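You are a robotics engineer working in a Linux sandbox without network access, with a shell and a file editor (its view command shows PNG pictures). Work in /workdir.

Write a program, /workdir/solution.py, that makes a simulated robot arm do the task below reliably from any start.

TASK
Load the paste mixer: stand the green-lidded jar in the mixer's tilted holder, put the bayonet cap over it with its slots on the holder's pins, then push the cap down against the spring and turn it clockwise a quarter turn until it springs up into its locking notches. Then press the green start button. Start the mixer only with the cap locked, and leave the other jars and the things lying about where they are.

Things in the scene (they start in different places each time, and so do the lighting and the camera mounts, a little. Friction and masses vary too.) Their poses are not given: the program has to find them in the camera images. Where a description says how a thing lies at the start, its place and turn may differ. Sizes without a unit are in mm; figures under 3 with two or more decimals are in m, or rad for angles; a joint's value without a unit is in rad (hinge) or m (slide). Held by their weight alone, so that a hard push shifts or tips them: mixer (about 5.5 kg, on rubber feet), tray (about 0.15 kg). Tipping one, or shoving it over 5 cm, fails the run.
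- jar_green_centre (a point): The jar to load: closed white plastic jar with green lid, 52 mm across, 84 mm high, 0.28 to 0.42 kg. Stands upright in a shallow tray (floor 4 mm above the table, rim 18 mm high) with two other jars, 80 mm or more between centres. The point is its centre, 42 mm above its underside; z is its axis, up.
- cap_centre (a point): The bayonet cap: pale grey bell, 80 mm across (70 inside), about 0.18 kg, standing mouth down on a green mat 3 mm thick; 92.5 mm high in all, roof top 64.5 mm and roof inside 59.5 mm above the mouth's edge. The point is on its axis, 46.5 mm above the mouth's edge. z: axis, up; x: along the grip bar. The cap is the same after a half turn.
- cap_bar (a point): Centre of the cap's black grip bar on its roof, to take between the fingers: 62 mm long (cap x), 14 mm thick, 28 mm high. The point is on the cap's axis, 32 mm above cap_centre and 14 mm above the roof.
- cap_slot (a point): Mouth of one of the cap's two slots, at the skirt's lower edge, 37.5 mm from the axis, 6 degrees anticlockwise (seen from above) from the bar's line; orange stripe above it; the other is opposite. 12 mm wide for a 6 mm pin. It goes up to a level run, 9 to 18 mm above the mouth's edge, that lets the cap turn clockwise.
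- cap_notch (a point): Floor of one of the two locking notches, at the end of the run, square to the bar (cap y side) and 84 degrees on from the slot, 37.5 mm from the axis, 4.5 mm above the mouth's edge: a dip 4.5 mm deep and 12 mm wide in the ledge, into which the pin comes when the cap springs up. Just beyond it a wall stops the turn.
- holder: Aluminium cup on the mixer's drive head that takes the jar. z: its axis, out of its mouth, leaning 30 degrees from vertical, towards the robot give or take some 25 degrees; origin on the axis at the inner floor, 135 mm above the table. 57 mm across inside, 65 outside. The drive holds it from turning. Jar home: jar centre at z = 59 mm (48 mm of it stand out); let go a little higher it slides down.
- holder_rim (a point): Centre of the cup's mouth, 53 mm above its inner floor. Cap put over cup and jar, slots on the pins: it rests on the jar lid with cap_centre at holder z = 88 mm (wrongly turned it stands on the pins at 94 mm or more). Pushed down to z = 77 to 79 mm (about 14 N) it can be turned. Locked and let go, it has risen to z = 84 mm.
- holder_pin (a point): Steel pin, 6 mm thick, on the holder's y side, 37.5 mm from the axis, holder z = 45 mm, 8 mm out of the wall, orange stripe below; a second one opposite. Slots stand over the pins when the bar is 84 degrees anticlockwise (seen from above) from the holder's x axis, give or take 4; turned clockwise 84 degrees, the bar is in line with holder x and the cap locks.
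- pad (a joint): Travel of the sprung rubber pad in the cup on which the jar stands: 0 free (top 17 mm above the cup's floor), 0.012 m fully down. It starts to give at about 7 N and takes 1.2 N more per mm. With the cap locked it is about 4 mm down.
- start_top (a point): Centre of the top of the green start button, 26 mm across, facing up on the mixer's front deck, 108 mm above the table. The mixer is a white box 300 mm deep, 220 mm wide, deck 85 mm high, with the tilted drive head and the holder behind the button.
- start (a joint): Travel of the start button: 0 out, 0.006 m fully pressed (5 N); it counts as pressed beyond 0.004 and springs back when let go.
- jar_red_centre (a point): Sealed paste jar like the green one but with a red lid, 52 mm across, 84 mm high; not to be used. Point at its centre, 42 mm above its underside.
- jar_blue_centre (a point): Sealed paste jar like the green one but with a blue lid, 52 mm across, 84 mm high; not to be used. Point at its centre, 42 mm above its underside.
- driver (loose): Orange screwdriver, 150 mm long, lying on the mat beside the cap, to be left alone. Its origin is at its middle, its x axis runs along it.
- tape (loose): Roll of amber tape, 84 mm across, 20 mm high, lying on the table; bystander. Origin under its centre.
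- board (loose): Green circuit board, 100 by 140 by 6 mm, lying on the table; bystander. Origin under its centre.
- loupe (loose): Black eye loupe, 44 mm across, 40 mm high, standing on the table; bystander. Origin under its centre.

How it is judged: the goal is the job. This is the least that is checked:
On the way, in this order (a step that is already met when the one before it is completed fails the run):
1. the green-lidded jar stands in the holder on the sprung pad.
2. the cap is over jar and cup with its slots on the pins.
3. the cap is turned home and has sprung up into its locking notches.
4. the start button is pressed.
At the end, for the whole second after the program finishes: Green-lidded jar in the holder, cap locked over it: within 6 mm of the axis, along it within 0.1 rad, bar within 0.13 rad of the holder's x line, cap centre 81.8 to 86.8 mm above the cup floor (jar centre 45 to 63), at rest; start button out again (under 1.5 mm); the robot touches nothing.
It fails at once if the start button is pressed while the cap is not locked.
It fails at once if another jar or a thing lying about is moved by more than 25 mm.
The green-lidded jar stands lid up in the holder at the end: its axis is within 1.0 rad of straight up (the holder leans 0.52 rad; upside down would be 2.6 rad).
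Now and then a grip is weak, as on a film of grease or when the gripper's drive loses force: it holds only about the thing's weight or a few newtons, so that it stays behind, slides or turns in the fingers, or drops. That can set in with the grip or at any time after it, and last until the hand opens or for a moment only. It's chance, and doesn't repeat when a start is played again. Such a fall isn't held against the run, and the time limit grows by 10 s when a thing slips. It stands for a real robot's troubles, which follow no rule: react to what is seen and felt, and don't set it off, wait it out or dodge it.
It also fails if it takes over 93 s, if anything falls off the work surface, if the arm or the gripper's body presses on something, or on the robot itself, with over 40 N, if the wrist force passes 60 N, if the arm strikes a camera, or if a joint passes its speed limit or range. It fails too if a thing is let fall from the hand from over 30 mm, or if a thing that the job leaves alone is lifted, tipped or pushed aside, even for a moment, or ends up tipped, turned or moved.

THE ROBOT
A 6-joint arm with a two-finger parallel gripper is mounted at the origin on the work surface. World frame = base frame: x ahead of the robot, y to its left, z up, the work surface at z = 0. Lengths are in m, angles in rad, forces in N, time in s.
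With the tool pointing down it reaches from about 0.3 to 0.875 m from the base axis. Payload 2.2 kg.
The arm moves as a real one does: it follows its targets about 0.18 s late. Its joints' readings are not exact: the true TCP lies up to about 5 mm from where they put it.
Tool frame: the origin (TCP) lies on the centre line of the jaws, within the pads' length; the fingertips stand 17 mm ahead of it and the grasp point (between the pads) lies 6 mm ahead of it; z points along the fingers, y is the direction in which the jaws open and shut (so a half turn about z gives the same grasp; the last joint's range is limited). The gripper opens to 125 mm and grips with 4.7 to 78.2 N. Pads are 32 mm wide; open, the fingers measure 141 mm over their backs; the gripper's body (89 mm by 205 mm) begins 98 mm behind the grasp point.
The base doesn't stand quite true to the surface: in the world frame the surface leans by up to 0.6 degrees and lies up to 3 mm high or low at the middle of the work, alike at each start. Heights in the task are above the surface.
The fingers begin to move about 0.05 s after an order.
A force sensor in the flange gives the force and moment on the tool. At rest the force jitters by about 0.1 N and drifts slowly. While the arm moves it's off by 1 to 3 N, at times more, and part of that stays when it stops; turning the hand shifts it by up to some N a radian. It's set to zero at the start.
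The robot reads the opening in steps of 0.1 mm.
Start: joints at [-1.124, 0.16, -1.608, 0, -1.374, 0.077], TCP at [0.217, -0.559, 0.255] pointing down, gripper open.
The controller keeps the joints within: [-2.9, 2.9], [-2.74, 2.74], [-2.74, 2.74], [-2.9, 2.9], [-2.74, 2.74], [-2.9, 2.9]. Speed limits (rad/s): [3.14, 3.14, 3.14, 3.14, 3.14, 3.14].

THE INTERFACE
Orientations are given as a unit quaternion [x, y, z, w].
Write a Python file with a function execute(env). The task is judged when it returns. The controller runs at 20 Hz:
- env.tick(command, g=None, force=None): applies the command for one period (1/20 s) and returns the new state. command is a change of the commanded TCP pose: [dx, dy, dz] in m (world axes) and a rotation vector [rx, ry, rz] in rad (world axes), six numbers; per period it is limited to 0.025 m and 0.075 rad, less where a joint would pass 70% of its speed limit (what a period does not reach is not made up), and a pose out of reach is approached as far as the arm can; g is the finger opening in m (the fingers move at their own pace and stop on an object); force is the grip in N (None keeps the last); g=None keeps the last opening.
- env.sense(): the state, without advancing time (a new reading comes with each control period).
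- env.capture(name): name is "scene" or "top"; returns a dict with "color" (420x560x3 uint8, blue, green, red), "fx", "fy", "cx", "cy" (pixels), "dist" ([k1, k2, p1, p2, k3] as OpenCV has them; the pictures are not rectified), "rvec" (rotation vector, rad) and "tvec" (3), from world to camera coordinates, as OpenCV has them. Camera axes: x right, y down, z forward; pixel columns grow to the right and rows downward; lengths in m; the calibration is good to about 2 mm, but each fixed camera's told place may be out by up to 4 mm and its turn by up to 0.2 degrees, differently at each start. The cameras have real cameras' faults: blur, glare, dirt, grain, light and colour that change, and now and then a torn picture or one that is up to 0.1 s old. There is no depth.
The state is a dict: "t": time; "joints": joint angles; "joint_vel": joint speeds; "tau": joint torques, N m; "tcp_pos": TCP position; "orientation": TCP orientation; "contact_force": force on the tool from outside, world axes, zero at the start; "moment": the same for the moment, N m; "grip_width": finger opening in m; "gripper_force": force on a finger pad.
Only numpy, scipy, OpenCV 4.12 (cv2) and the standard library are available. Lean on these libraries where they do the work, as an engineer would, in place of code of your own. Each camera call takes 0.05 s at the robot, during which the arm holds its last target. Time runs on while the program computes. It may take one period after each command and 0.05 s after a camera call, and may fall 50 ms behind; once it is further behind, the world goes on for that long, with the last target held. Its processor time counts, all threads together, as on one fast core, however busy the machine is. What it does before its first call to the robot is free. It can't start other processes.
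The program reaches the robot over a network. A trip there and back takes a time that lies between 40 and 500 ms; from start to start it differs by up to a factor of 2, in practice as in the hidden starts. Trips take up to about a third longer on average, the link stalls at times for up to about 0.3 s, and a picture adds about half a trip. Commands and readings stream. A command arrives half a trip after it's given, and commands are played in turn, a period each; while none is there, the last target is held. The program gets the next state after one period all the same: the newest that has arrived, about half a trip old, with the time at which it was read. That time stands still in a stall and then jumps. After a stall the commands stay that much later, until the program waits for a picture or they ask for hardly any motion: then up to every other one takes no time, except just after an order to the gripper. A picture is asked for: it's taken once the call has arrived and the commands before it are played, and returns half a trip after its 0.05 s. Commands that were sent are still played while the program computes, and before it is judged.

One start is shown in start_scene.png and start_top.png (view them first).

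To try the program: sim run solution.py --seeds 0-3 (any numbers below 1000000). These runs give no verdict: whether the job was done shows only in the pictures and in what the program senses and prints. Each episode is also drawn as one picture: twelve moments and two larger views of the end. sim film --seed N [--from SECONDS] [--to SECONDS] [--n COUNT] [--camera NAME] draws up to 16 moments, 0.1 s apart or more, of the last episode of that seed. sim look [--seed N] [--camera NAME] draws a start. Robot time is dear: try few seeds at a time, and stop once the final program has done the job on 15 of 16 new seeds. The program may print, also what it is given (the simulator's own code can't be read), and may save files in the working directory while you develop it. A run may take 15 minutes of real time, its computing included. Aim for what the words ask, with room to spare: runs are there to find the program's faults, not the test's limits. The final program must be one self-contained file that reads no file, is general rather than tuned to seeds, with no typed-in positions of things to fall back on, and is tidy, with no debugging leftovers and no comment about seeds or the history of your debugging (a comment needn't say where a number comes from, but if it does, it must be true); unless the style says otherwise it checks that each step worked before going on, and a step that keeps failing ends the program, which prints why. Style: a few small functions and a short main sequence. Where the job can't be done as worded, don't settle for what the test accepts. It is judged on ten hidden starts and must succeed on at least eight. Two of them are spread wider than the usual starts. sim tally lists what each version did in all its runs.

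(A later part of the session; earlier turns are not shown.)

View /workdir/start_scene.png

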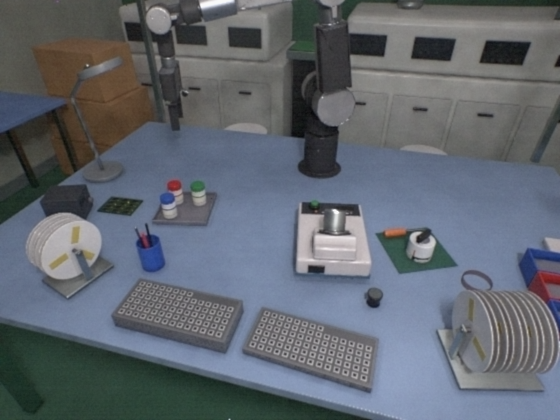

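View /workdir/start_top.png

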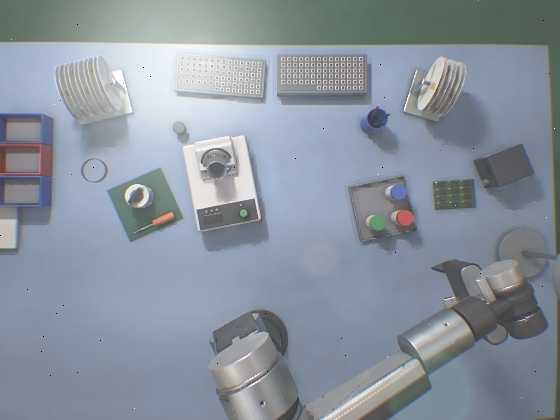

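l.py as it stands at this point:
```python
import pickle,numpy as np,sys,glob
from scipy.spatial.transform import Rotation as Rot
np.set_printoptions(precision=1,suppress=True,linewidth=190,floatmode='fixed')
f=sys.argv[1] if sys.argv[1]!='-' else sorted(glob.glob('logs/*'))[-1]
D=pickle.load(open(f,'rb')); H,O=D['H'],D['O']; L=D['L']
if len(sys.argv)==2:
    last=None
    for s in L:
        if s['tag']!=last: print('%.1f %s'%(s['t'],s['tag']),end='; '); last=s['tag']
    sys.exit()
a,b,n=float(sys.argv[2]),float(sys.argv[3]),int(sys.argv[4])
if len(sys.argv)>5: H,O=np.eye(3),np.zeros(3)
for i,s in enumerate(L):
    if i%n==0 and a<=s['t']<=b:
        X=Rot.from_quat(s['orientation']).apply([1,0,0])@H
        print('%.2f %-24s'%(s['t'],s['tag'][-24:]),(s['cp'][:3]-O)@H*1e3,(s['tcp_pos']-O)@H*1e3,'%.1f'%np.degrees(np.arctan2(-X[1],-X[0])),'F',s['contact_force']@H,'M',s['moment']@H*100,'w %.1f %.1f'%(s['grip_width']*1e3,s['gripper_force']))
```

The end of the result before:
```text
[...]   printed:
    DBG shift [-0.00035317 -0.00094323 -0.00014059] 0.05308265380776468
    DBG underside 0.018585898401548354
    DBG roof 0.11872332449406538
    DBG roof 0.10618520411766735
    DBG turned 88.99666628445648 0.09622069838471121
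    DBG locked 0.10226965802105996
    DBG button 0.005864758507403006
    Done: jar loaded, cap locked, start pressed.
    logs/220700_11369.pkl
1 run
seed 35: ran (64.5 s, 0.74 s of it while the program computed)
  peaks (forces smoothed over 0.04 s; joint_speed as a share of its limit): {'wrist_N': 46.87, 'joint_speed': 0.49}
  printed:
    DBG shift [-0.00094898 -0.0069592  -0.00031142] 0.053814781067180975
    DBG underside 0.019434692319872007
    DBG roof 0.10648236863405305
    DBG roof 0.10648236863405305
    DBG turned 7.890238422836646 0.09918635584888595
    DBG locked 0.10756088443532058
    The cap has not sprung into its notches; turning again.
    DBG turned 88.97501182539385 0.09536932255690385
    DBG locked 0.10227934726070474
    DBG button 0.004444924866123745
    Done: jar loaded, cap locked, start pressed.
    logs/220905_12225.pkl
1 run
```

```bash
cd /workdir; python3 l.py logs/220561_10514.pkl 43.5 50 2| cut -c1-200; python3 l.py logs/220905_12225.pkl 42.5 56 3
```

```text
43.52 ift_and_move/settle/wait [  0.0   0.0 210.5] [  0.5   1.3 211.1] 100.4 F [ 1.6  2.2 -2.2] M [  -3.8 -109.6   -3.3] w 13.8 60.0
43.62 down/measure/touch/creep [  0.0   0.0 208.0] [  0.3   0.9 210.7] 100.4 F [ 1.6  2.5 -2.3] M [  -4.3 -111.1   -3.5] w 13.8 60.0
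43.73 down/measure/touch/creep [  0.0   0.0 203.0] [  0.0   0.6 210.4] 100.4 F [ 2.3  2.3 -1.4] M [  -3.4 -113.5   -4.1] w 13.8 60.0
43.83 down/measure/touch/creep [  0.0   0.0 198.0] [ -0.9  -0.2 208.4] 100.5 F [ 1.8  2.5 -1.7] M [  -2.5 -108.4   -3.7] w 13.8 60.0
43.92 down/measure/touch/creep [  0.0   0.0 193.0] [ -1.5  -1.3 204.7] 100.6 F [ 1.6  2.1 -1.3] M [  -8.3 -109.9   -3.7] w 13.8 60.0
44.02 down/measure/touch/creep [  0.0   0.0 188.0] [ -1.4  -1.4 199.8] 100.6 F [ 1.8  2.4 -1.8] M [  -3.9 -108.1   -3.6] w 13.8 60.0
44.06 down/measure/touch/creep [  0.0   0.0 183.0] [ -1.0  -1.2 197.9] 100.6 F [ 1.8  2.3 -2.2] M [  -4.8 -111.8   -4.1] w 13.8 60.0
44.22 down/measure/touch/creep [  0.0   0.0 178.0] [ -0.1  -0.6 189.6] 100.6 F [ 0.9  2.1 -2.4] M [  -4.2 -107.4   -3.0] w 13.8 60.0
44.32 down/measure/touch/creep [  0.0   0.0 173.0] [  0.1  -0.3 186.0] 100.5 F [ 1.7  1.5 -1.4] M [  -4.5 -113.3   -3.8] w 13.8 60.0
44.42 down/measure/touch/creep [  0.0   0.0 168.0] [ -0.6  -0.3 181.9] 100.5 F [ 1.7  2.0 -1.5] M [  -4.1 -108.5   -3.0] w 13.8 60.0
44.52 down/measure/touch/creep [  0.0   0.0 163.0] [ -0.3  -0.2 177.4] 100.5 F [ 1.3  2.1 -1.9] M [  -3.9 -111.6   -2.7] w 13.8 60.0
44.62 down/measure/touch/creep [  0.0   0.0 158.0] [ -0.0  -0.1 172.3] 100.5 F [ 1.9  2.2 -1.3] M [  -3.2 -110.0   -3.3] w 13.8 60.0
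44.73 down/measure/touch/creep [  0.0   0.0 153.0] [ -0.1  -0.1 166.9] 100.5 F [ 1.3  2.3 -1.0] M [  -4.4 -110.6   -2.4] w 13.8 60.0
44.82 down/measure/touch/creep [  0.0   0.0 148.0] [ -0.1  -0.1 162.3] 100.5 F [ 1.9  2.2 -0.9] M [  -4.8 -109.9   -4.9] w 13.8 60.0
44.91 down/measure/touch/creep [  0.0   0.0 143.0] [ -0.1  -0.1 157.8] 100.5 F [ 1.3  2.3 -1.6] M [  -4.4 -111.2   -3.7] w 13.8 60.0
45.02 down/measure/touch/creep [  0.0   0.0 140.5] [ -0.1  -0.1 152.4] 100.5 F [ 0.7  1.8 -1.2] M [  -4.9 -110.1   -2.6] w 13.8 60.0
45.12 down/measure/touch/creep [  0.0   0.0 140.5] [ -0.1  -0.1 147.4] 100.5 F [ 1.4  2.0 -1.3] M [  -5.1 -109.5   -3.9] w 13.8 60.0
45.23 down/measure/touch/creep [  0.0   0.0 139.8] [  0.4   0.0 142.7] 100.5 F [ 1.5  2.2 -2.6] M [  -3.7 -112.2   -3.5] w 13.8 60.0
45.33 down/measure/touch/creep [  0.0   0.0 138.2] [  0.4  -0.0 141.0] 100.5 F [ 1.6  1.9 -1.9] M [  -3.2 -112.2   -3.9] w 13.8 60.0
45.42 down/measure/touch/creep [  0.0   0.0 136.8] [ -0.3  -0.2 140.2] 100.5 F [ 1.4  1.6 -0.7] M [  -5.6 -107.5   -3.5] w 13.8 60.0
45.52 down/measure/touch/creep [  0.0   0.0 140.1] [ -0.7  -0.2 139.8] 100.5 F [ 3.8  0.8 11.7] M [  -6.6 -180.9   -7.9] w 13.8 60.0
45.62 /regrip_cap/open_to/wait [  0.0   0.0 140.1] [ -0.9  -0.3 139.6] 100.5 F [ 5.3 -0.2 19.9] M [  -9.0 -228.7  -12.8] w 13.8 60.0
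45.72 /regrip_cap/open_to/wait [  0.0   0.0 140.1] [  0.2   0.1 138.0] 100.5 F [ 2.1  2.8 -2.1] M [   8.7 -115.3   -6.1] w 25.0 0.4
45.73 seat_cap/regrip_cap/move [  0.0   0.0 140.4] [  0.3   0.2 138.0] 100.5 F [ 1.8  3.4 -2.0] M [  17.5 -105.8   -3.8] w 26.5 0.3
45.92 seat_cap/regrip_cap/move [  0.0   0.0 141.0] [ -0.0   0.2 139.4] 100.5 F [ 2.1  2.1 -1.3] M [   0.1 -102.8   -3.8] w 29.9 0.3
46.02 ip_cap/come_to_rest/wait [  0.0   0.0 141.0] [ -0.7   0.1 139.9] 100.5 F [ 0.8  1.8 -1.0] M [ -1.1 -91.9  -2.8] w 30.0 0.3
46.12 ip_cap/come_to_rest/wait [  0.0   0.0 141.0] [ -0.1   0.4 139.9] 100.5 F [ 0.9  1.7 -0.8] M [ -2.2 -98.0  -3.6] w 30.0 0.2
46.23 ip_cap/come_to_rest/wait [  0.0   0.0 141.0] [ -0.2   0.4 140.4] 100.5 F [ 1.0  1.9 -1.0] M [ -3.3 -94.8  -4.0] w 30.0 0.3
46.32 down/measure/touch/creep [  0.0   0.0 139.5] [ -0.1   0.4 140.7] 100.5 F [ 1.2  1.9 -1.1] M [ -2.2 -96.1  -3.1] w 30.0 0.2
46.42 down/measure/touch/creep [  0.0   0.0 138.0] [ -0.1   0.4 140.7] 100.5 F [ 1.0  1.7 -0.9] M [ -2.7 -96.5  -3.8] w 30.0 0.3
46.52 down/measure/touch/creep [  0.0   0.0 136.5] [ -0.1   0.4 140.5] 100.5 F [1.2 1.5 0.3] M [  -3.5 -101.2   -3.7] w 30.0 0.3
46.62 down/measure/touch/creep [  0.0   0.0 135.0] [  0.2   0.0 138.9] 100.5 F [1.0 2.5 0.2] M [   2.1 -100.4   -4.0] w 30.0 0.3
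46.72 down/measure/touch/creep [  0.0   0.0 133.5] [  0.1  -0.4 137.4] 100.5 F [1.5 2.5 0.6] M [  2.6 -99.7  -3.5] w 30.0 0.4
46.83 down/measure/touch/creep [  0.0   0.0 132.0] [  0.2  -0.9 135.6] 100.6 F [1.4 2.6 0.3] M [   0.8 -102.4   -3.4] w 30.0 0.4
46.92 down/measure/touch/creep [  0.0   0.0 130.5] [  0.1  -1.0 134.0] 100.5 F [1.2 2.1 0.6] M [  -1.0 -100.9   -4.0] w 30.0 0.3
47.02 down/measure/touch/creep [  0.0   0.0 129.0] [  0.0  -0.8 132.6] 100.5 F [1.1 2.1 0.6] M [  -4.1 -100.5   -3.1] w 30.0 0.3
47.12 down/measure/touch/creep [  0.0   0.0 127.5] [ -0.2  -0.5 131.2] 100.5 F [1.5 1.7 2.0] M [ -5.0 -92.9  -3.1] w 30.0 1.2
47.23 down/measure/touch/creep [  0.0   0.0 126.0] [ -1.9  -0.6 130.2] 100.5 F [-0.1  2.4  4.7] M [ -3.0 -49.2  -4.4] w 30.0 2.5
47.32 t_cap/regrip_cap/squeeze [  0.0   0.0 130.2] [ -3.2  -0.7 129.4] 100.6 F [-1.3  2.1  7.6] M [ -3.2 -12.5  -4.5] w 30.0 4.0
47.42 t_cap/regrip_cap/squeeze [  0.0   0.0 130.2] [ -3.6  -0.7 129.2] 100.6 F [-0.8  1.9  7.7] M [-0.6 -5.4 -5.3] w 30.0 3.9
47.52 t_cap/regrip_cap/squeeze [  0.0   0.0 130.2] [ -2.2  -0.2 129.3] 100.5 F [0.5 2.1 5.3] M [  0.8 -62.4  -2.7] w 23.8 3.1
47.62 /regrip_cap/squeeze/wait [  0.0   0.0 130.2] [  0.5   0.6 129.3] 100.5 F [3.1 1.9 3.4] M [   6.6 -173.6   -4.1] w 13.8 43.8
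47.73 /regrip_cap/squeeze/wait [  0.0   0.0 130.2] [  0.1   0.6 129.5] 100.5 F [1.8 2.5 1.0] M [   9.2 -115.6   -5.2] w 13.8 60.4
47.82 _cap/tap/along_axis/move [  0.0   0.0 132.0] [  0.1   0.6 129.6] 100.5 F [1.4 2.5 0.0] M [  12.1 -108.0   -3.5] w 13.8 60.4
47.92 _cap/tap/along_axis/move [  0.0   0.0 133.2] [  0.3   0.4 129.8] 100.5 F [ 1.2  1.8 -2.0] M [  -5.7 -107.3   -2.9] w 13.8 60.4
48.01 etries/seat_cap/tap/move [  0.0   0.0 133.2] [  0.6   0.6 130.7] 100.4 F [ 1.7  2.0 -2.6] M [  -1.0 -114.0   -2.9] w 13.8 60.4
48.11 etries/seat_cap/tap/move [  0.0   0.0 133.2] [  0.0   0.4 132.2] 100.9 F [ 1.4  2.1 -1.7] M [  -5.2 -106.6   -4.4] w 13.8 60.4
48.22 ap/tap/come_to_rest/wait [  0.0   0.0 133.2] [  0.3   0.3 132.6] 103.0 F [ 1.5  2.2 -2.0] M [  -3.2 -112.3   -3.8] w 13.8 60.4
48.33 ap/tap/come_to_rest/wait [  0.0   0.0 133.2] [  0.2   0.2 132.8] 105.0 F [ 1.5  1.8 -2.8] M [  -5.2 -109.1   -3.8] w 13.8 60.4
48.42 ap/tap/come_to_rest/wait [  0.0   0.0 133.2] [  0.3   0.3 132.8] 105.9 F [ 1.4  2.0 -2.6] M [   3.7 -106.6   -3.6] w 13.8 60.4
48.52 ap/tap/come_to_rest/wait [  0.0   0.0 133.2] [  0.3   0.2 132.9] 106.3 F [ 1.2  2.3 -2.4] M [   4.6 -104.0   -3.4] w 13.8 60.4
48.62 ap/tap/come_to_rest/wait [  0.0   0.0 133.2] [  0.3   0.2 132.9] 106.4 F [ 1.2  2.2 -2.6] M [ 11.6 -99.6  -3.8] w 13.8 60.4
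48.71 down/measure/touch/creep [  0.0   0.0 132.4] [  0.3   0.1 132.9] 106.5 F [ 0.9  2.4 -2.5] M [ 16.9 -96.9  -4.2] w 13.8 60.4
48.83 down/measure/touch/creep [  0.0   0.0 130.9] [  0.3   0.1 132.9] 106.5 F [ 0.8  2.5 -2.5] M [ 19.5 -96.2  -4.2] w 13.8 60.4
48.92 down/measure/touch/creep [  0.0   0.0 129.4] [  0.3   0.1 132.8] 106.5 F [ 0.9  2.7 -1.9] M [ 19.9 -94.0  -3.3] w 13.8 60.4
49.02 down/measure/touch/creep [  0.0   0.0 127.9] [  0.2  -0.1 131.7] 106.5 F [ 0.4  3.1 -1.8] M [ 39.6 -73.2  -4.4] w 13.8 60.3
49.12 down/measure/touch/creep [  0.0   0.0 126.4] [  0.0  -0.4 130.2] 106.6 F [-0.2  4.2 -1.4] M [ 74.1 -55.9  -5.5] w 13.8 60.2
49.23 down/measure/touch/creep [  0.0   0.0 129.5] [ -0.2  -0.5 129.3] 106.6 F [1.7 5.3 8.3] M [  97.6 -111.1   -6.9] w 13.8 60.2
49.32 _cap/tap/along_axis/move [  0.0   0.0 131.3] [ -0.4  -0.6 129.0] 106.6 F [ 3.2  4.1 15.8] M [  83.9 -175.4   -5.7] w 13.8 60.3
49.42 _cap/tap/along_axis/move [  0.0   0.0 132.5] [ -0.3  -0.5 129.1] 106.6 F [2.6 4.9 8.6] M [  85.5 -150.0   -8.3] w 13.8 60.3
49.52 etries/seat_cap/tap/move [  0.0   0.0 132.5] [ -0.2  -0.4 129.9] 106.6 F [ 1.4  3.9 -2.6] M [ 56.3 -92.2  -3.8] w 13.8 60.3
49.61 etries/seat_cap/tap/move [ -0.0   0.0 132.5] [ -0.4  -0.7 131.1] 106.1 F [ 1.2  2.7 -1.8] M [  11.6 -110.2   -1.8] w 13.8 52.9
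49.72 etries/seat_cap/tap/move [ -0.0  -0.0 132.5] [ -0.5  -0.6 131.9] 103.6 F [ 1.2  1.7 -2.7] M [  -1.6 -110.7   -2.9] w 13.8 52.0
49.83 ap/tap/come_to_rest/wait [ -0.0  -0.0 132.5] [ -0.5  -0.6 132.1] 99.4 F [ 0.8  1.3 -2.3] M [  -4.5 -111.0   -4.6] w 13.8 52.0
49.92 ap/tap/come_to_rest/wait [ -0.0  -0.0 132.5] [ -0.5  -0.5 132.1] 96.8 F [ 1.0  1.9 -2.2] M [  -3.9 -111.6   -4.0] w 13.8 52.0
42.57 down/measure/touch/creep [ -0.0   0.0 148.0] [ -0.1  -0.1 161.1] 64.5 F [ 2.3 -3.5 -1.2] M [ -18.7 -110.0    2.7] w 13.8 60.0
42.72 down/measure/touch/creep [  0.0   0.0 140.5] [ -0.1  -0.1 153.6] 64.5 F [ 2.8 -2.4 -1.2] M [ -18.5 -110.8    3.0] w 13.8 60.0
42.87 down/measure/touch/creep [  0.0   0.0 140.5] [ -0.1  -0.1 146.1] 64.5 F [ 2.9 -2.1 -1.0] M [ -18.3 -108.0    2.5] w 13.8 60.0
43.01 down/measure/touch/creep [  0.0  -0.0 138.2] [  0.7  -0.2 141.4] 64.5 F [ 2.6 -2.4 -1.9] M [ -18.9 -114.3    2.0] w 13.8 60.0
43.16 down/measure/touch/creep [  0.0   0.0 136.0] [ -0.2  -0.2 140.0] 64.5 F [ 2.3 -2.9 -1.1] M [ -18.5 -108.1    2.8] w 13.8 60.0
43.30 down/measure/touch/creep [  0.0   0.0 133.8] [ -0.1  -0.1 138.0] 64.5 F [ 2.6 -2.7 -0.6] M [ -19.3 -108.5    3.2] w 13.8 60.0
43.46 down/measure/touch/creep [ -0.0   0.0 131.5] [  0.1  -0.1 135.5] 64.5 F [ 2.8 -2.7 -0.8] M [ -17.6 -110.6    2.6] w 13.8 60.0
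43.62 down/measure/touch/creep [  0.0   0.0 129.2] [  0.2  -0.1 133.0] 64.5 F [ 2.5 -3.0 -1.0] M [ -18.5 -109.5    2.4] w 13.8 60.0
43.77 down/measure/touch/creep [  0.0  -0.0 127.0] [  0.2  -0.1 130.7] 64.5 F [ 2.4 -2.8 -1.1] M [ -18.2 -108.9    2.6] w 13.8 60.0
43.91 down/measure/touch/creep [ -0.0   0.0 124.7] [  0.3  -0.1 128.6] 64.5 F [ 2.4 -2.6 -1.3] M [ -17.3 -109.7    1.8] w 13.8 60.0
44.06 down/measure/touch/creep [  0.0  -0.0 122.5] [  0.4  -0.2 126.3] 64.5 F [ 2.0 -3.0 -0.9] M [ -22.7 -105.6    2.1] w 13.8 60.0
44.22 down/measure/touch/creep [ -0.0   0.0 120.2] [  0.4  -0.2 123.9] 64.5 F [ 1.9 -3.3 -0.6] M [-25.1 -99.8   2.4] w 13.8 60.0
44.37 ush_and_turn/touch/creep [ -0.0   0.0 122.5] [  0.2  -0.1 122.1] 64.5 F [ 3.2 -3.5  5.0] M [ -30.2 -131.6    2.5] w 13.8 60.0
44.52 ush_and_turn/touch/creep [ -0.0  -0.0 119.5] [  0.2  -0.1 121.5] 64.5 F [ 4.1 -3.0  6.1] M [ -21.4 -157.2    2.5] w 13.9 25.0
44.67 ush_and_turn/touch/creep [ -0.0   0.0 116.5] [  0.1  -0.1 121.4] 64.5 F [ 4.3 -3.4  7.0] M [ -25.0 -162.5    3.9] w 13.9 25.0
44.82 ush_and_turn/touch/creep [ -0.0   0.0 116.0] [  0.1  -0.1 119.2] 64.5 F [ 4.3 -3.6  9.1] M [ -33.2 -167.3    2.7] w 13.9 25.0
44.97 d_turn/come_to_rest/wait [ -0.0   0.0 116.0] [  0.1  -0.1 117.4] 64.5 F [ 4.5 -3.6 10.6] M [ -36.5 -174.6    2.0] w 13.9 25.0
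45.11 d_turn/come_to_rest/wait [ -0.0   0.0 116.0] [  0.1  -0.0 116.9] 64.5 F [ 4.9 -3.4 11.3] M [ -37.7 -183.6    2.6] w 13.9 25.0
45.27 _turn/push_and_turn/move [ -0.0   0.0 116.1] [  0.0  -0.0 116.9] 64.5 F [ 4.8 -3.6 11.5] M [ -37.5 -184.8    2.8] w 13.9 25.0
45.42 ush_and_turn/twist/creep [ -0.0   0.0 116.1] [  0.0  -0.1 116.8] 64.5 F [ 5.0 -3.6 11.6] M [ -36.1 -186.4    2.5] w 13.9 25.0
45.57 ush_and_turn/twist/creep [ -0.0   0.0 116.1] [ -0.1  -0.0 116.9] 64.1 F [ 4.6 -3.3 11.2] M [ -30.9 -178.9    6.9] w 13.9 25.0
45.71 ush_and_turn/twist/creep [ -0.0   0.0 116.1] [ -0.6   0.1 116.9] 62.6 F [ 3.8 -2.8 11.1] M [ -17.4 -159.4    6.8] w 13.9 25.0
45.86 ush_and_turn/twist/creep [ -0.0   0.0 116.1] [ -1.1   0.1 117.1] 60.6 F [ 3.9 -2.6 11.1] M [ -10.5 -153.4    9.4] w 13.9 25.0
46.02 ush_and_turn/twist/creep [ -0.0   0.0 116.1] [ -0.9   0.0 117.0] 58.5 F [ 3.4 -2.8  9.3] M [ -17.1 -149.0   24.1] w 13.9 25.0
46.16 ush_and_turn/twist/creep [ -0.0   0.0 116.1] [ -0.7  -0.2 116.5] 56.6 F [ 3.3 -3.4  3.8] M [ -45.3 -132.4   55.1] w 14.0 27.1
46.31 _turn/push_and_turn/move [ -0.0   0.0 116.1] [  0.0  -0.2 115.7] 54.9 F [ 2.6 -3.4 -2.0] M [ -29.2 -117.0    7.0] w 13.9 25.0
46.45 _turn/push_and_turn/move [ -0.0   0.0 116.1] [  0.1  -0.2 115.9] 55.9 F [ 3.6 -3.3  2.5] M [ -34.2 -149.2    0.8] w 13.9 25.0
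46.62 lock_cap/along_axis/move [  0.0  -0.0 116.4] [ -0.7  -0.2 116.4] 58.2 F [ 4.4 -4.0  8.7] M [ -57.6 -164.1    4.0] w 13.9 28.6
46.77 lock_cap/along_axis/move [  0.0  -0.0 118.0] [ -1.1  -0.1 116.6] 59.8 F [ 3.8 -3.8 10.3] M [ -47.1 -156.6   -0.2] w 13.9 29.2
46.92 ck_cap/come_to_rest/wait [  0.0  -0.0 118.0] [ -1.2  -0.1 117.4] 60.4 F [ 4.4 -3.6  9.1] M [ -42.2 -169.9    2.2] w 13.9 29.2
47.07 ck_cap/come_to_rest/wait [  0.0  -0.0 118.0] [ -1.2  -0.1 118.1] 60.5 F [ 4.4 -3.7  8.4] M [ -43.1 -169.6    4.3] w 13.9 29.1
47.22 lock_cap/open_to/wait    [  0.0  -0.0 118.0] [ -1.7   0.0 118.2] 60.6 F [ 2.9 -2.6  8.0] M [  -3.5 -109.2    1.7] w 15.9 4.1
47.36 lock_cap/along_axis/move [  0.0  -0.0 118.8] [ -2.8   0.2 118.7] 60.6 F [ 1.4 -2.7  7.6] M [-15.8 -77.7   0.4] w 29.1 4.0
47.52 lock_cap/along_axis/move [  0.0   0.0 124.8] [ -2.9   0.2 118.9] 60.6 F [ 1.2 -2.7  7.1] M [-12.5 -77.2   0.4] w 29.9 3.8
47.66 lock_cap/settle/wait     [  0.0   0.0 126.0] [ -2.9   0.2 121.6] 60.6 F [ 1.5 -2.0  3.9] M [ -6.1 -86.1   1.8] w 30.0 2.1
47.82 lock_cap/settle/wait     [  0.0   0.0 126.0] [ -1.8   0.0 125.1] 60.6 F [ 1.5 -2.4  0.3] M [-16.2 -88.5   2.0] w 30.0 0.0
47.97 down/measure/touch/creep [  0.0  -0.0 125.3] [ -0.9   0.0 125.7] 60.6 F [ 1.1 -2.9 -0.2] M [-14.9 -84.6   2.7] w 30.0 0.0
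48.12 down/measure/touch/creep [  0.0   0.0 123.0] [ -0.4  -0.0 125.7] 60.6 F [ 1.0 -3.2 -0.5] M [-16.7 -84.0   2.2] w 30.0 0.0
48.27 down/measure/touch/creep [  0.0  -0.0 120.8] [ -0.7   0.0 125.1] 60.6 F [ 0.8 -3.1  1.4] M [-20.0 -63.6   3.8] w 30.0 0.8
48.42 lock_cap/squeeze         [  0.0  -0.0 124.6] [ -1.9   0.1 123.2] 60.7 F [-0.6 -3.0  4.3] M [-18.5 -21.1   4.5] w 30.0 2.1
48.57 lock_cap/squeeze         [  0.0  -0.0 124.6] [ -2.1  -0.0 122.8] 60.6 F [-2.0 -2.6  3.3] M [-13.8  -1.0   4.6] w 28.4 1.6
48.72 lock_cap/squeeze/wait    [  0.0  -0.0 124.6] [  1.4  -0.5 123.3] 60.6 F [ 2.7 -4.2  2.9] M [-43.7 -77.5   8.2] w 15.1 9.9
48.87 lock_cap/squeeze/wait    [  0.0  -0.0 124.6] [  0.8  -0.1 123.6] 60.6 F [ 0.1 -2.2 -1.8] M [ 10.5 -35.2  12.2] w 13.9 25.6
49.02 ush_and_turn/touch/creep [  0.0   0.0 121.6] [  0.8  -0.1 123.8] 60.6 F [ 0.2 -2.1 -1.7] M [ 14.0 -37.5  11.5] w 13.9 25.6
49.17 ush_and_turn/touch/creep [  0.0  -0.0 118.6] [  0.6  -0.1 123.6] 60.6 F [ 0.6 -2.3  1.2] M [  6.3 -48.0   9.2] w 13.9 25.4
49.32 ush_and_turn/touch/creep [  0.0   0.0 115.6] [  0.4   0.0 121.0] 60.6 F [ 0.8 -2.2  6.1] M [ 19.1 -63.6  12.1] w 13.9 25.1
49.46 ush_and_turn/touch/creep [  0.0  -0.0 112.6] [  0.3   0.1 118.2] 60.6 F [ 0.8 -2.1  9.4] M [ 10.9 -72.9   8.5] w 13.9 25.1
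49.61 ush_and_turn/touch/creep [  0.0  -0.0 111.2] [  0.2   0.1 115.5] 60.6 F [ 1.7 -2.6 12.7] M [  6.8 -95.9   8.7] w 13.9 25.2
49.77 d_turn/come_to_rest/wait [  0.0  -0.0 111.2] [  0.1   0.1 113.2] 60.6 F [ 1.6 -2.5 15.2] M [   0.9 -109.9    9.4] w 13.9 25.2
49.92 d_turn/come_to_rest/wait [  0.0  -0.0 111.2] [  0.1   0.1 112.6] 60.6 F [ 2.1 -2.4 15.9] M [   0.3 -119.4    9.3] w 13.9 25.2
50.07 _turn/push_and_turn/move [  0.0   0.0 111.1] [  0.1   0.1 112.5] 60.6 F [ 2.4 -2.6 16.1] M [   0.7 -121.9    9.3] w 13.9 25.2
50.22 ush_and_turn/twist/creep [  0.0  -0.0 110.9] [  0.1   0.1 112.5] 60.6 F [ 2.1 -2.7 16.3] M [  -0.7 -122.2    9.0] w 13.9 25.3
50.36 ush_and_turn/twist/creep [  0.0  -0.0 110.9] [  0.1   0.1 112.3] 60.4 F [ 2.1 -2.7 16.4] M [   0.1 -122.6    9.0] w 13.9 25.3
50.52 ush_and_turn/twist/creep [  0.0  -0.0 110.9] [  0.0   0.2 112.2] 59.0 F [ 2.4 -2.6 16.8] M [   2.1 -122.5    9.3] w 13.9 25.3
50.65 ush_and_turn/twist/creep [  0.0  -0.0 110.9] [ -0.0   0.2 112.2] 57.2 F [ 2.8 -2.8 16.4] M [   6.5 -123.1   10.1] w 13.9 25.3
50.82 ush_and_turn/twist/creep [  0.0  -0.0 110.9] [ -0.0   0.2 112.2] 55.3 F [ 1.8 -2.5 16.3] M [   9.5 -120.7   10.2] w 13.9 25.3
50.95 ush_and_turn/twist/creep [  0.0  -0.0 110.9] [ -0.1   0.3 112.2] 53.4 F [ 2.1 -1.8 16.3] M [  12.0 -121.6    9.7] w 13.9 25.3
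51.12 ush_and_turn/twist/creep [  0.0  -0.0 110.9] [ -0.1   0.3 112.3] 48.2 F [ 2.1 -2.4 16.5] M [  14.5 -121.3    8.4] w 13.9 25.3
51.26 ush_and_turn/twist/creep [  0.0  -0.0 110.9] [ -0.1   0.3 112.3] 42.8 F [ 1.6 -1.9 16.1] M [  14.2 -122.3    9.6] w 13.9 25.3
51.42 ush_and_turn/twist/creep [  0.0  -0.0 110.9] [ -0.0   0.3 112.2] 36.5 F [ 2.3 -1.3 16.8] M [  11.3 -125.9    9.2] w 13.9 25.3
51.55 ush_and_turn/twist/creep [  0.0  -0.0 110.9] [ -0.0   0.3 112.2] 31.1 F [ 2.1 -0.6 16.6] M [  12.0 -129.7    8.6] w 13.9 25.3
51.72 ush_and_turn/twist/creep [  0.0  -0.0 110.9] [  0.0   0.3 112.2] 24.4 F [ 2.0 -1.4 16.1] M [   9.0 -133.0    9.0] w 13.9 25.3
51.87 ush_and_turn/twist/creep [  0.0  -0.0 110.9] [  0.1   0.3 112.2] 18.4 F [ 2.1 -0.9 15.9] M [   7.3 -134.1    9.0] w 13.9 25.3
52.02 ush_and_turn/twist/creep [  0.0  -0.0 110.9] [  0.1   0.3 112.2] 12.4 F [ 1.8 -0.8 16.1] M [   6.1 -136.2    8.8] w 13.9 25.3
52.15 ush_and_turn/twist/creep [  0.0  -0.0 110.9] [  0.1   0.3 112.2] 7.1 F [ 1.7 -0.8 16.5] M [   5.1 -135.7    6.9] w 13.9 25.3
52.32 ush_and_turn/twist/creep [  0.0  -0.0 110.9] [  0.2   0.3 112.2] 0.4 F [ 2.3 -0.4 16.3] M [   2.4 -137.8    7.4] w 13.9 25.3
52.47 ush_and_turn/twist/creep [  0.0  -0.0 110.9] [  0.2   0.3 112.2] -5.6 F [ 3.2  0.2 17.3] M [   1.3 -141.4    6.4] w 13.9 25.3
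52.62 ush_and_turn/twist/creep [  0.0  -0.0 110.9] [  0.2   0.3 112.2] -9.8 F [ 2.4 -0.8 16.7] M [  -1.5 -142.1    6.2] w 13.9 25.3
52.77 ush_and_turn/twist/creep [  0.0  -0.0 110.9] [  0.2   0.3 112.2] -11.3 F [ 2.2 -0.7 16.6] M [  -0.9 -142.6    6.7] w 13.9 25.3
52.92 ush_and_turn/twist/creep [  0.0  -0.0 110.9] [  0.2   0.3 112.2] -12.6 F [ 3.0 -0.2 16.5] M [  -1.6 -143.9    6.7] w 13.9 25.3
53.07 ush_and_turn/twist/creep [  0.0  -0.0 110.9] [  0.2   0.3 112.2] -14.1 F [ 2.7 -0.1 16.6] M [  -2.0 -143.3    6.5] w 13.9 25.3
53.21 ush_and_turn/twist/creep [  0.0  -0.0 110.9] [  0.3   0.3 112.2] -15.5 F [ 2.6 -0.6 16.5] M [  -2.9 -144.4    5.6] w 13.9 25.3
53.36 ush_and_turn/twist/creep [  0.0  -0.0 110.9] [  0.3   0.3 112.2] -17.1 F [ 2.8 -0.7 17.1] M [  -2.3 -146.6    6.6] w 13.9 25.3
53.51 ush_and_turn/twist/creep [  0.0  -0.0 110.9] [  0.2   0.3 112.2] -18.6 F [ 2.7 -0.2 17.0] M [  -2.9 -146.4    6.8] w 13.9 25.3
53.67 ush_and_turn/twist/creep [  0.0  -0.0 110.9] [  0.3   0.3 112.2] -20.2 F [ 2.8 -0.1 16.0] M [  -4.1 -145.0    8.0] w 13.9 25.3
53.82 ush_and_turn/twist/creep [  0.0  -0.0 110.9] [ -0.1   0.4 112.2] -21.7 F [ 2.2 -0.0 15.6] M [  11.0 -124.5   17.9] w 13.9 25.3
53.97 ush_and_turn/twist/creep [  0.0  -0.0 110.9] [ -0.7   0.6 112.3] -23.2 F [ 1.0  1.3 15.0] M [ 28.3 -98.7  23.7] w 13.9 25.3
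54.12 ush_and_turn/twist/creep [  0.0  -0.0 110.9] [ -1.0   0.8 112.4] -24.4 F [ 1.0  1.2 14.1] M [ 33.3 -90.1  64.0] w 13.9 25.3
54.26 _turn/push_and_turn/move [  0.0  -0.0 110.9] [ -1.0   0.9 112.4] -25.5 F [ 1.0  0.8 14.2] M [ 31.5 -87.2  92.3] w 14.1 26.0
54.42 _turn/push_and_turn/move [  0.0  -0.0 110.9] [ -1.0   0.8 112.4] -24.5 F [ 0.9  0.7 14.6] M [ 22.2 -89.8  48.1] w 13.9 25.6
54.57 lock_cap/along_axis/move [  0.0  -0.0 111.0] [ -0.9   0.5 112.4] -22.7 F [ 1.3 -0.2 15.5] M [ -19.7 -103.5   -8.5] w 13.9 25.7
54.71 lock_cap/along_axis/move [  0.0  -0.0 112.5] [ -0.9   0.4 112.4] -21.3 F [ 1.3 -0.7 15.9] M [ -31.9 -105.8  -10.7] w 13.9 25.8
54.87 lock_cap/along_axis/move [  0.0  -0.0 115.4] [ -0.9   0.4 112.5] -20.7 F [ 1.7 -0.5 15.5] M [ -33.6 -104.8  -10.2] w 13.9 25.8
55.00 lock_cap/along_axis/move [  0.0  -0.0 117.4] [ -0.9   0.4 113.9] -20.6 F [ 1.9 -0.8 13.6] M [ -26.9 -109.4  -10.1] w 13.9 25.8
55.17 lock_cap/along_axis/move [  0.0  -0.0 118.0] [ -0.9   0.4 116.5] -20.6 F [ 1.9 -0.7 10.8] M [ -22.2 -107.7   -7.6] w 13.9 25.8
55.31 ck_cap/come_to_rest/wait [  0.0  -0.0 118.0] [ -0.9   0.4 117.7] -20.5 F [ 1.8 -0.7  9.6] M [ -20.5 -105.6   -7.8] w 13.9 25.7
55.47 ck_cap/come_to_rest/wait [  0.0  -0.0 118.0] [ -0.9   0.4 118.1] -20.5 F [ 1.6 -0.9  9.0] M [-19.0 -99.3  -7.8] w 13.9 25.7
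55.62 lock_cap/open_to/wait    [  0.0  -0.0 118.0] [ -1.3   0.5 118.2] -20.5 F [ 0.2 -0.1  7.9] M [ 26.8 -53.9  -3.4] w 15.9 4.3
55.76 lock_cap/along_axis/move [  0.0  -0.0 118.8] [ -1.0   0.6 118.2] -20.5 F [1.7 0.5 8.4] M [ 18.3 -85.9  -6.3] w 29.1 4.3
55.91 lock_cap/along_axis/move [  0.0   0.0 124.8] [ -1.0   0.6 118.3] -20.5 F [ 1.6 -0.1  8.3] M [ 11.2 -79.3  -7.0] w 29.9 4.2
```

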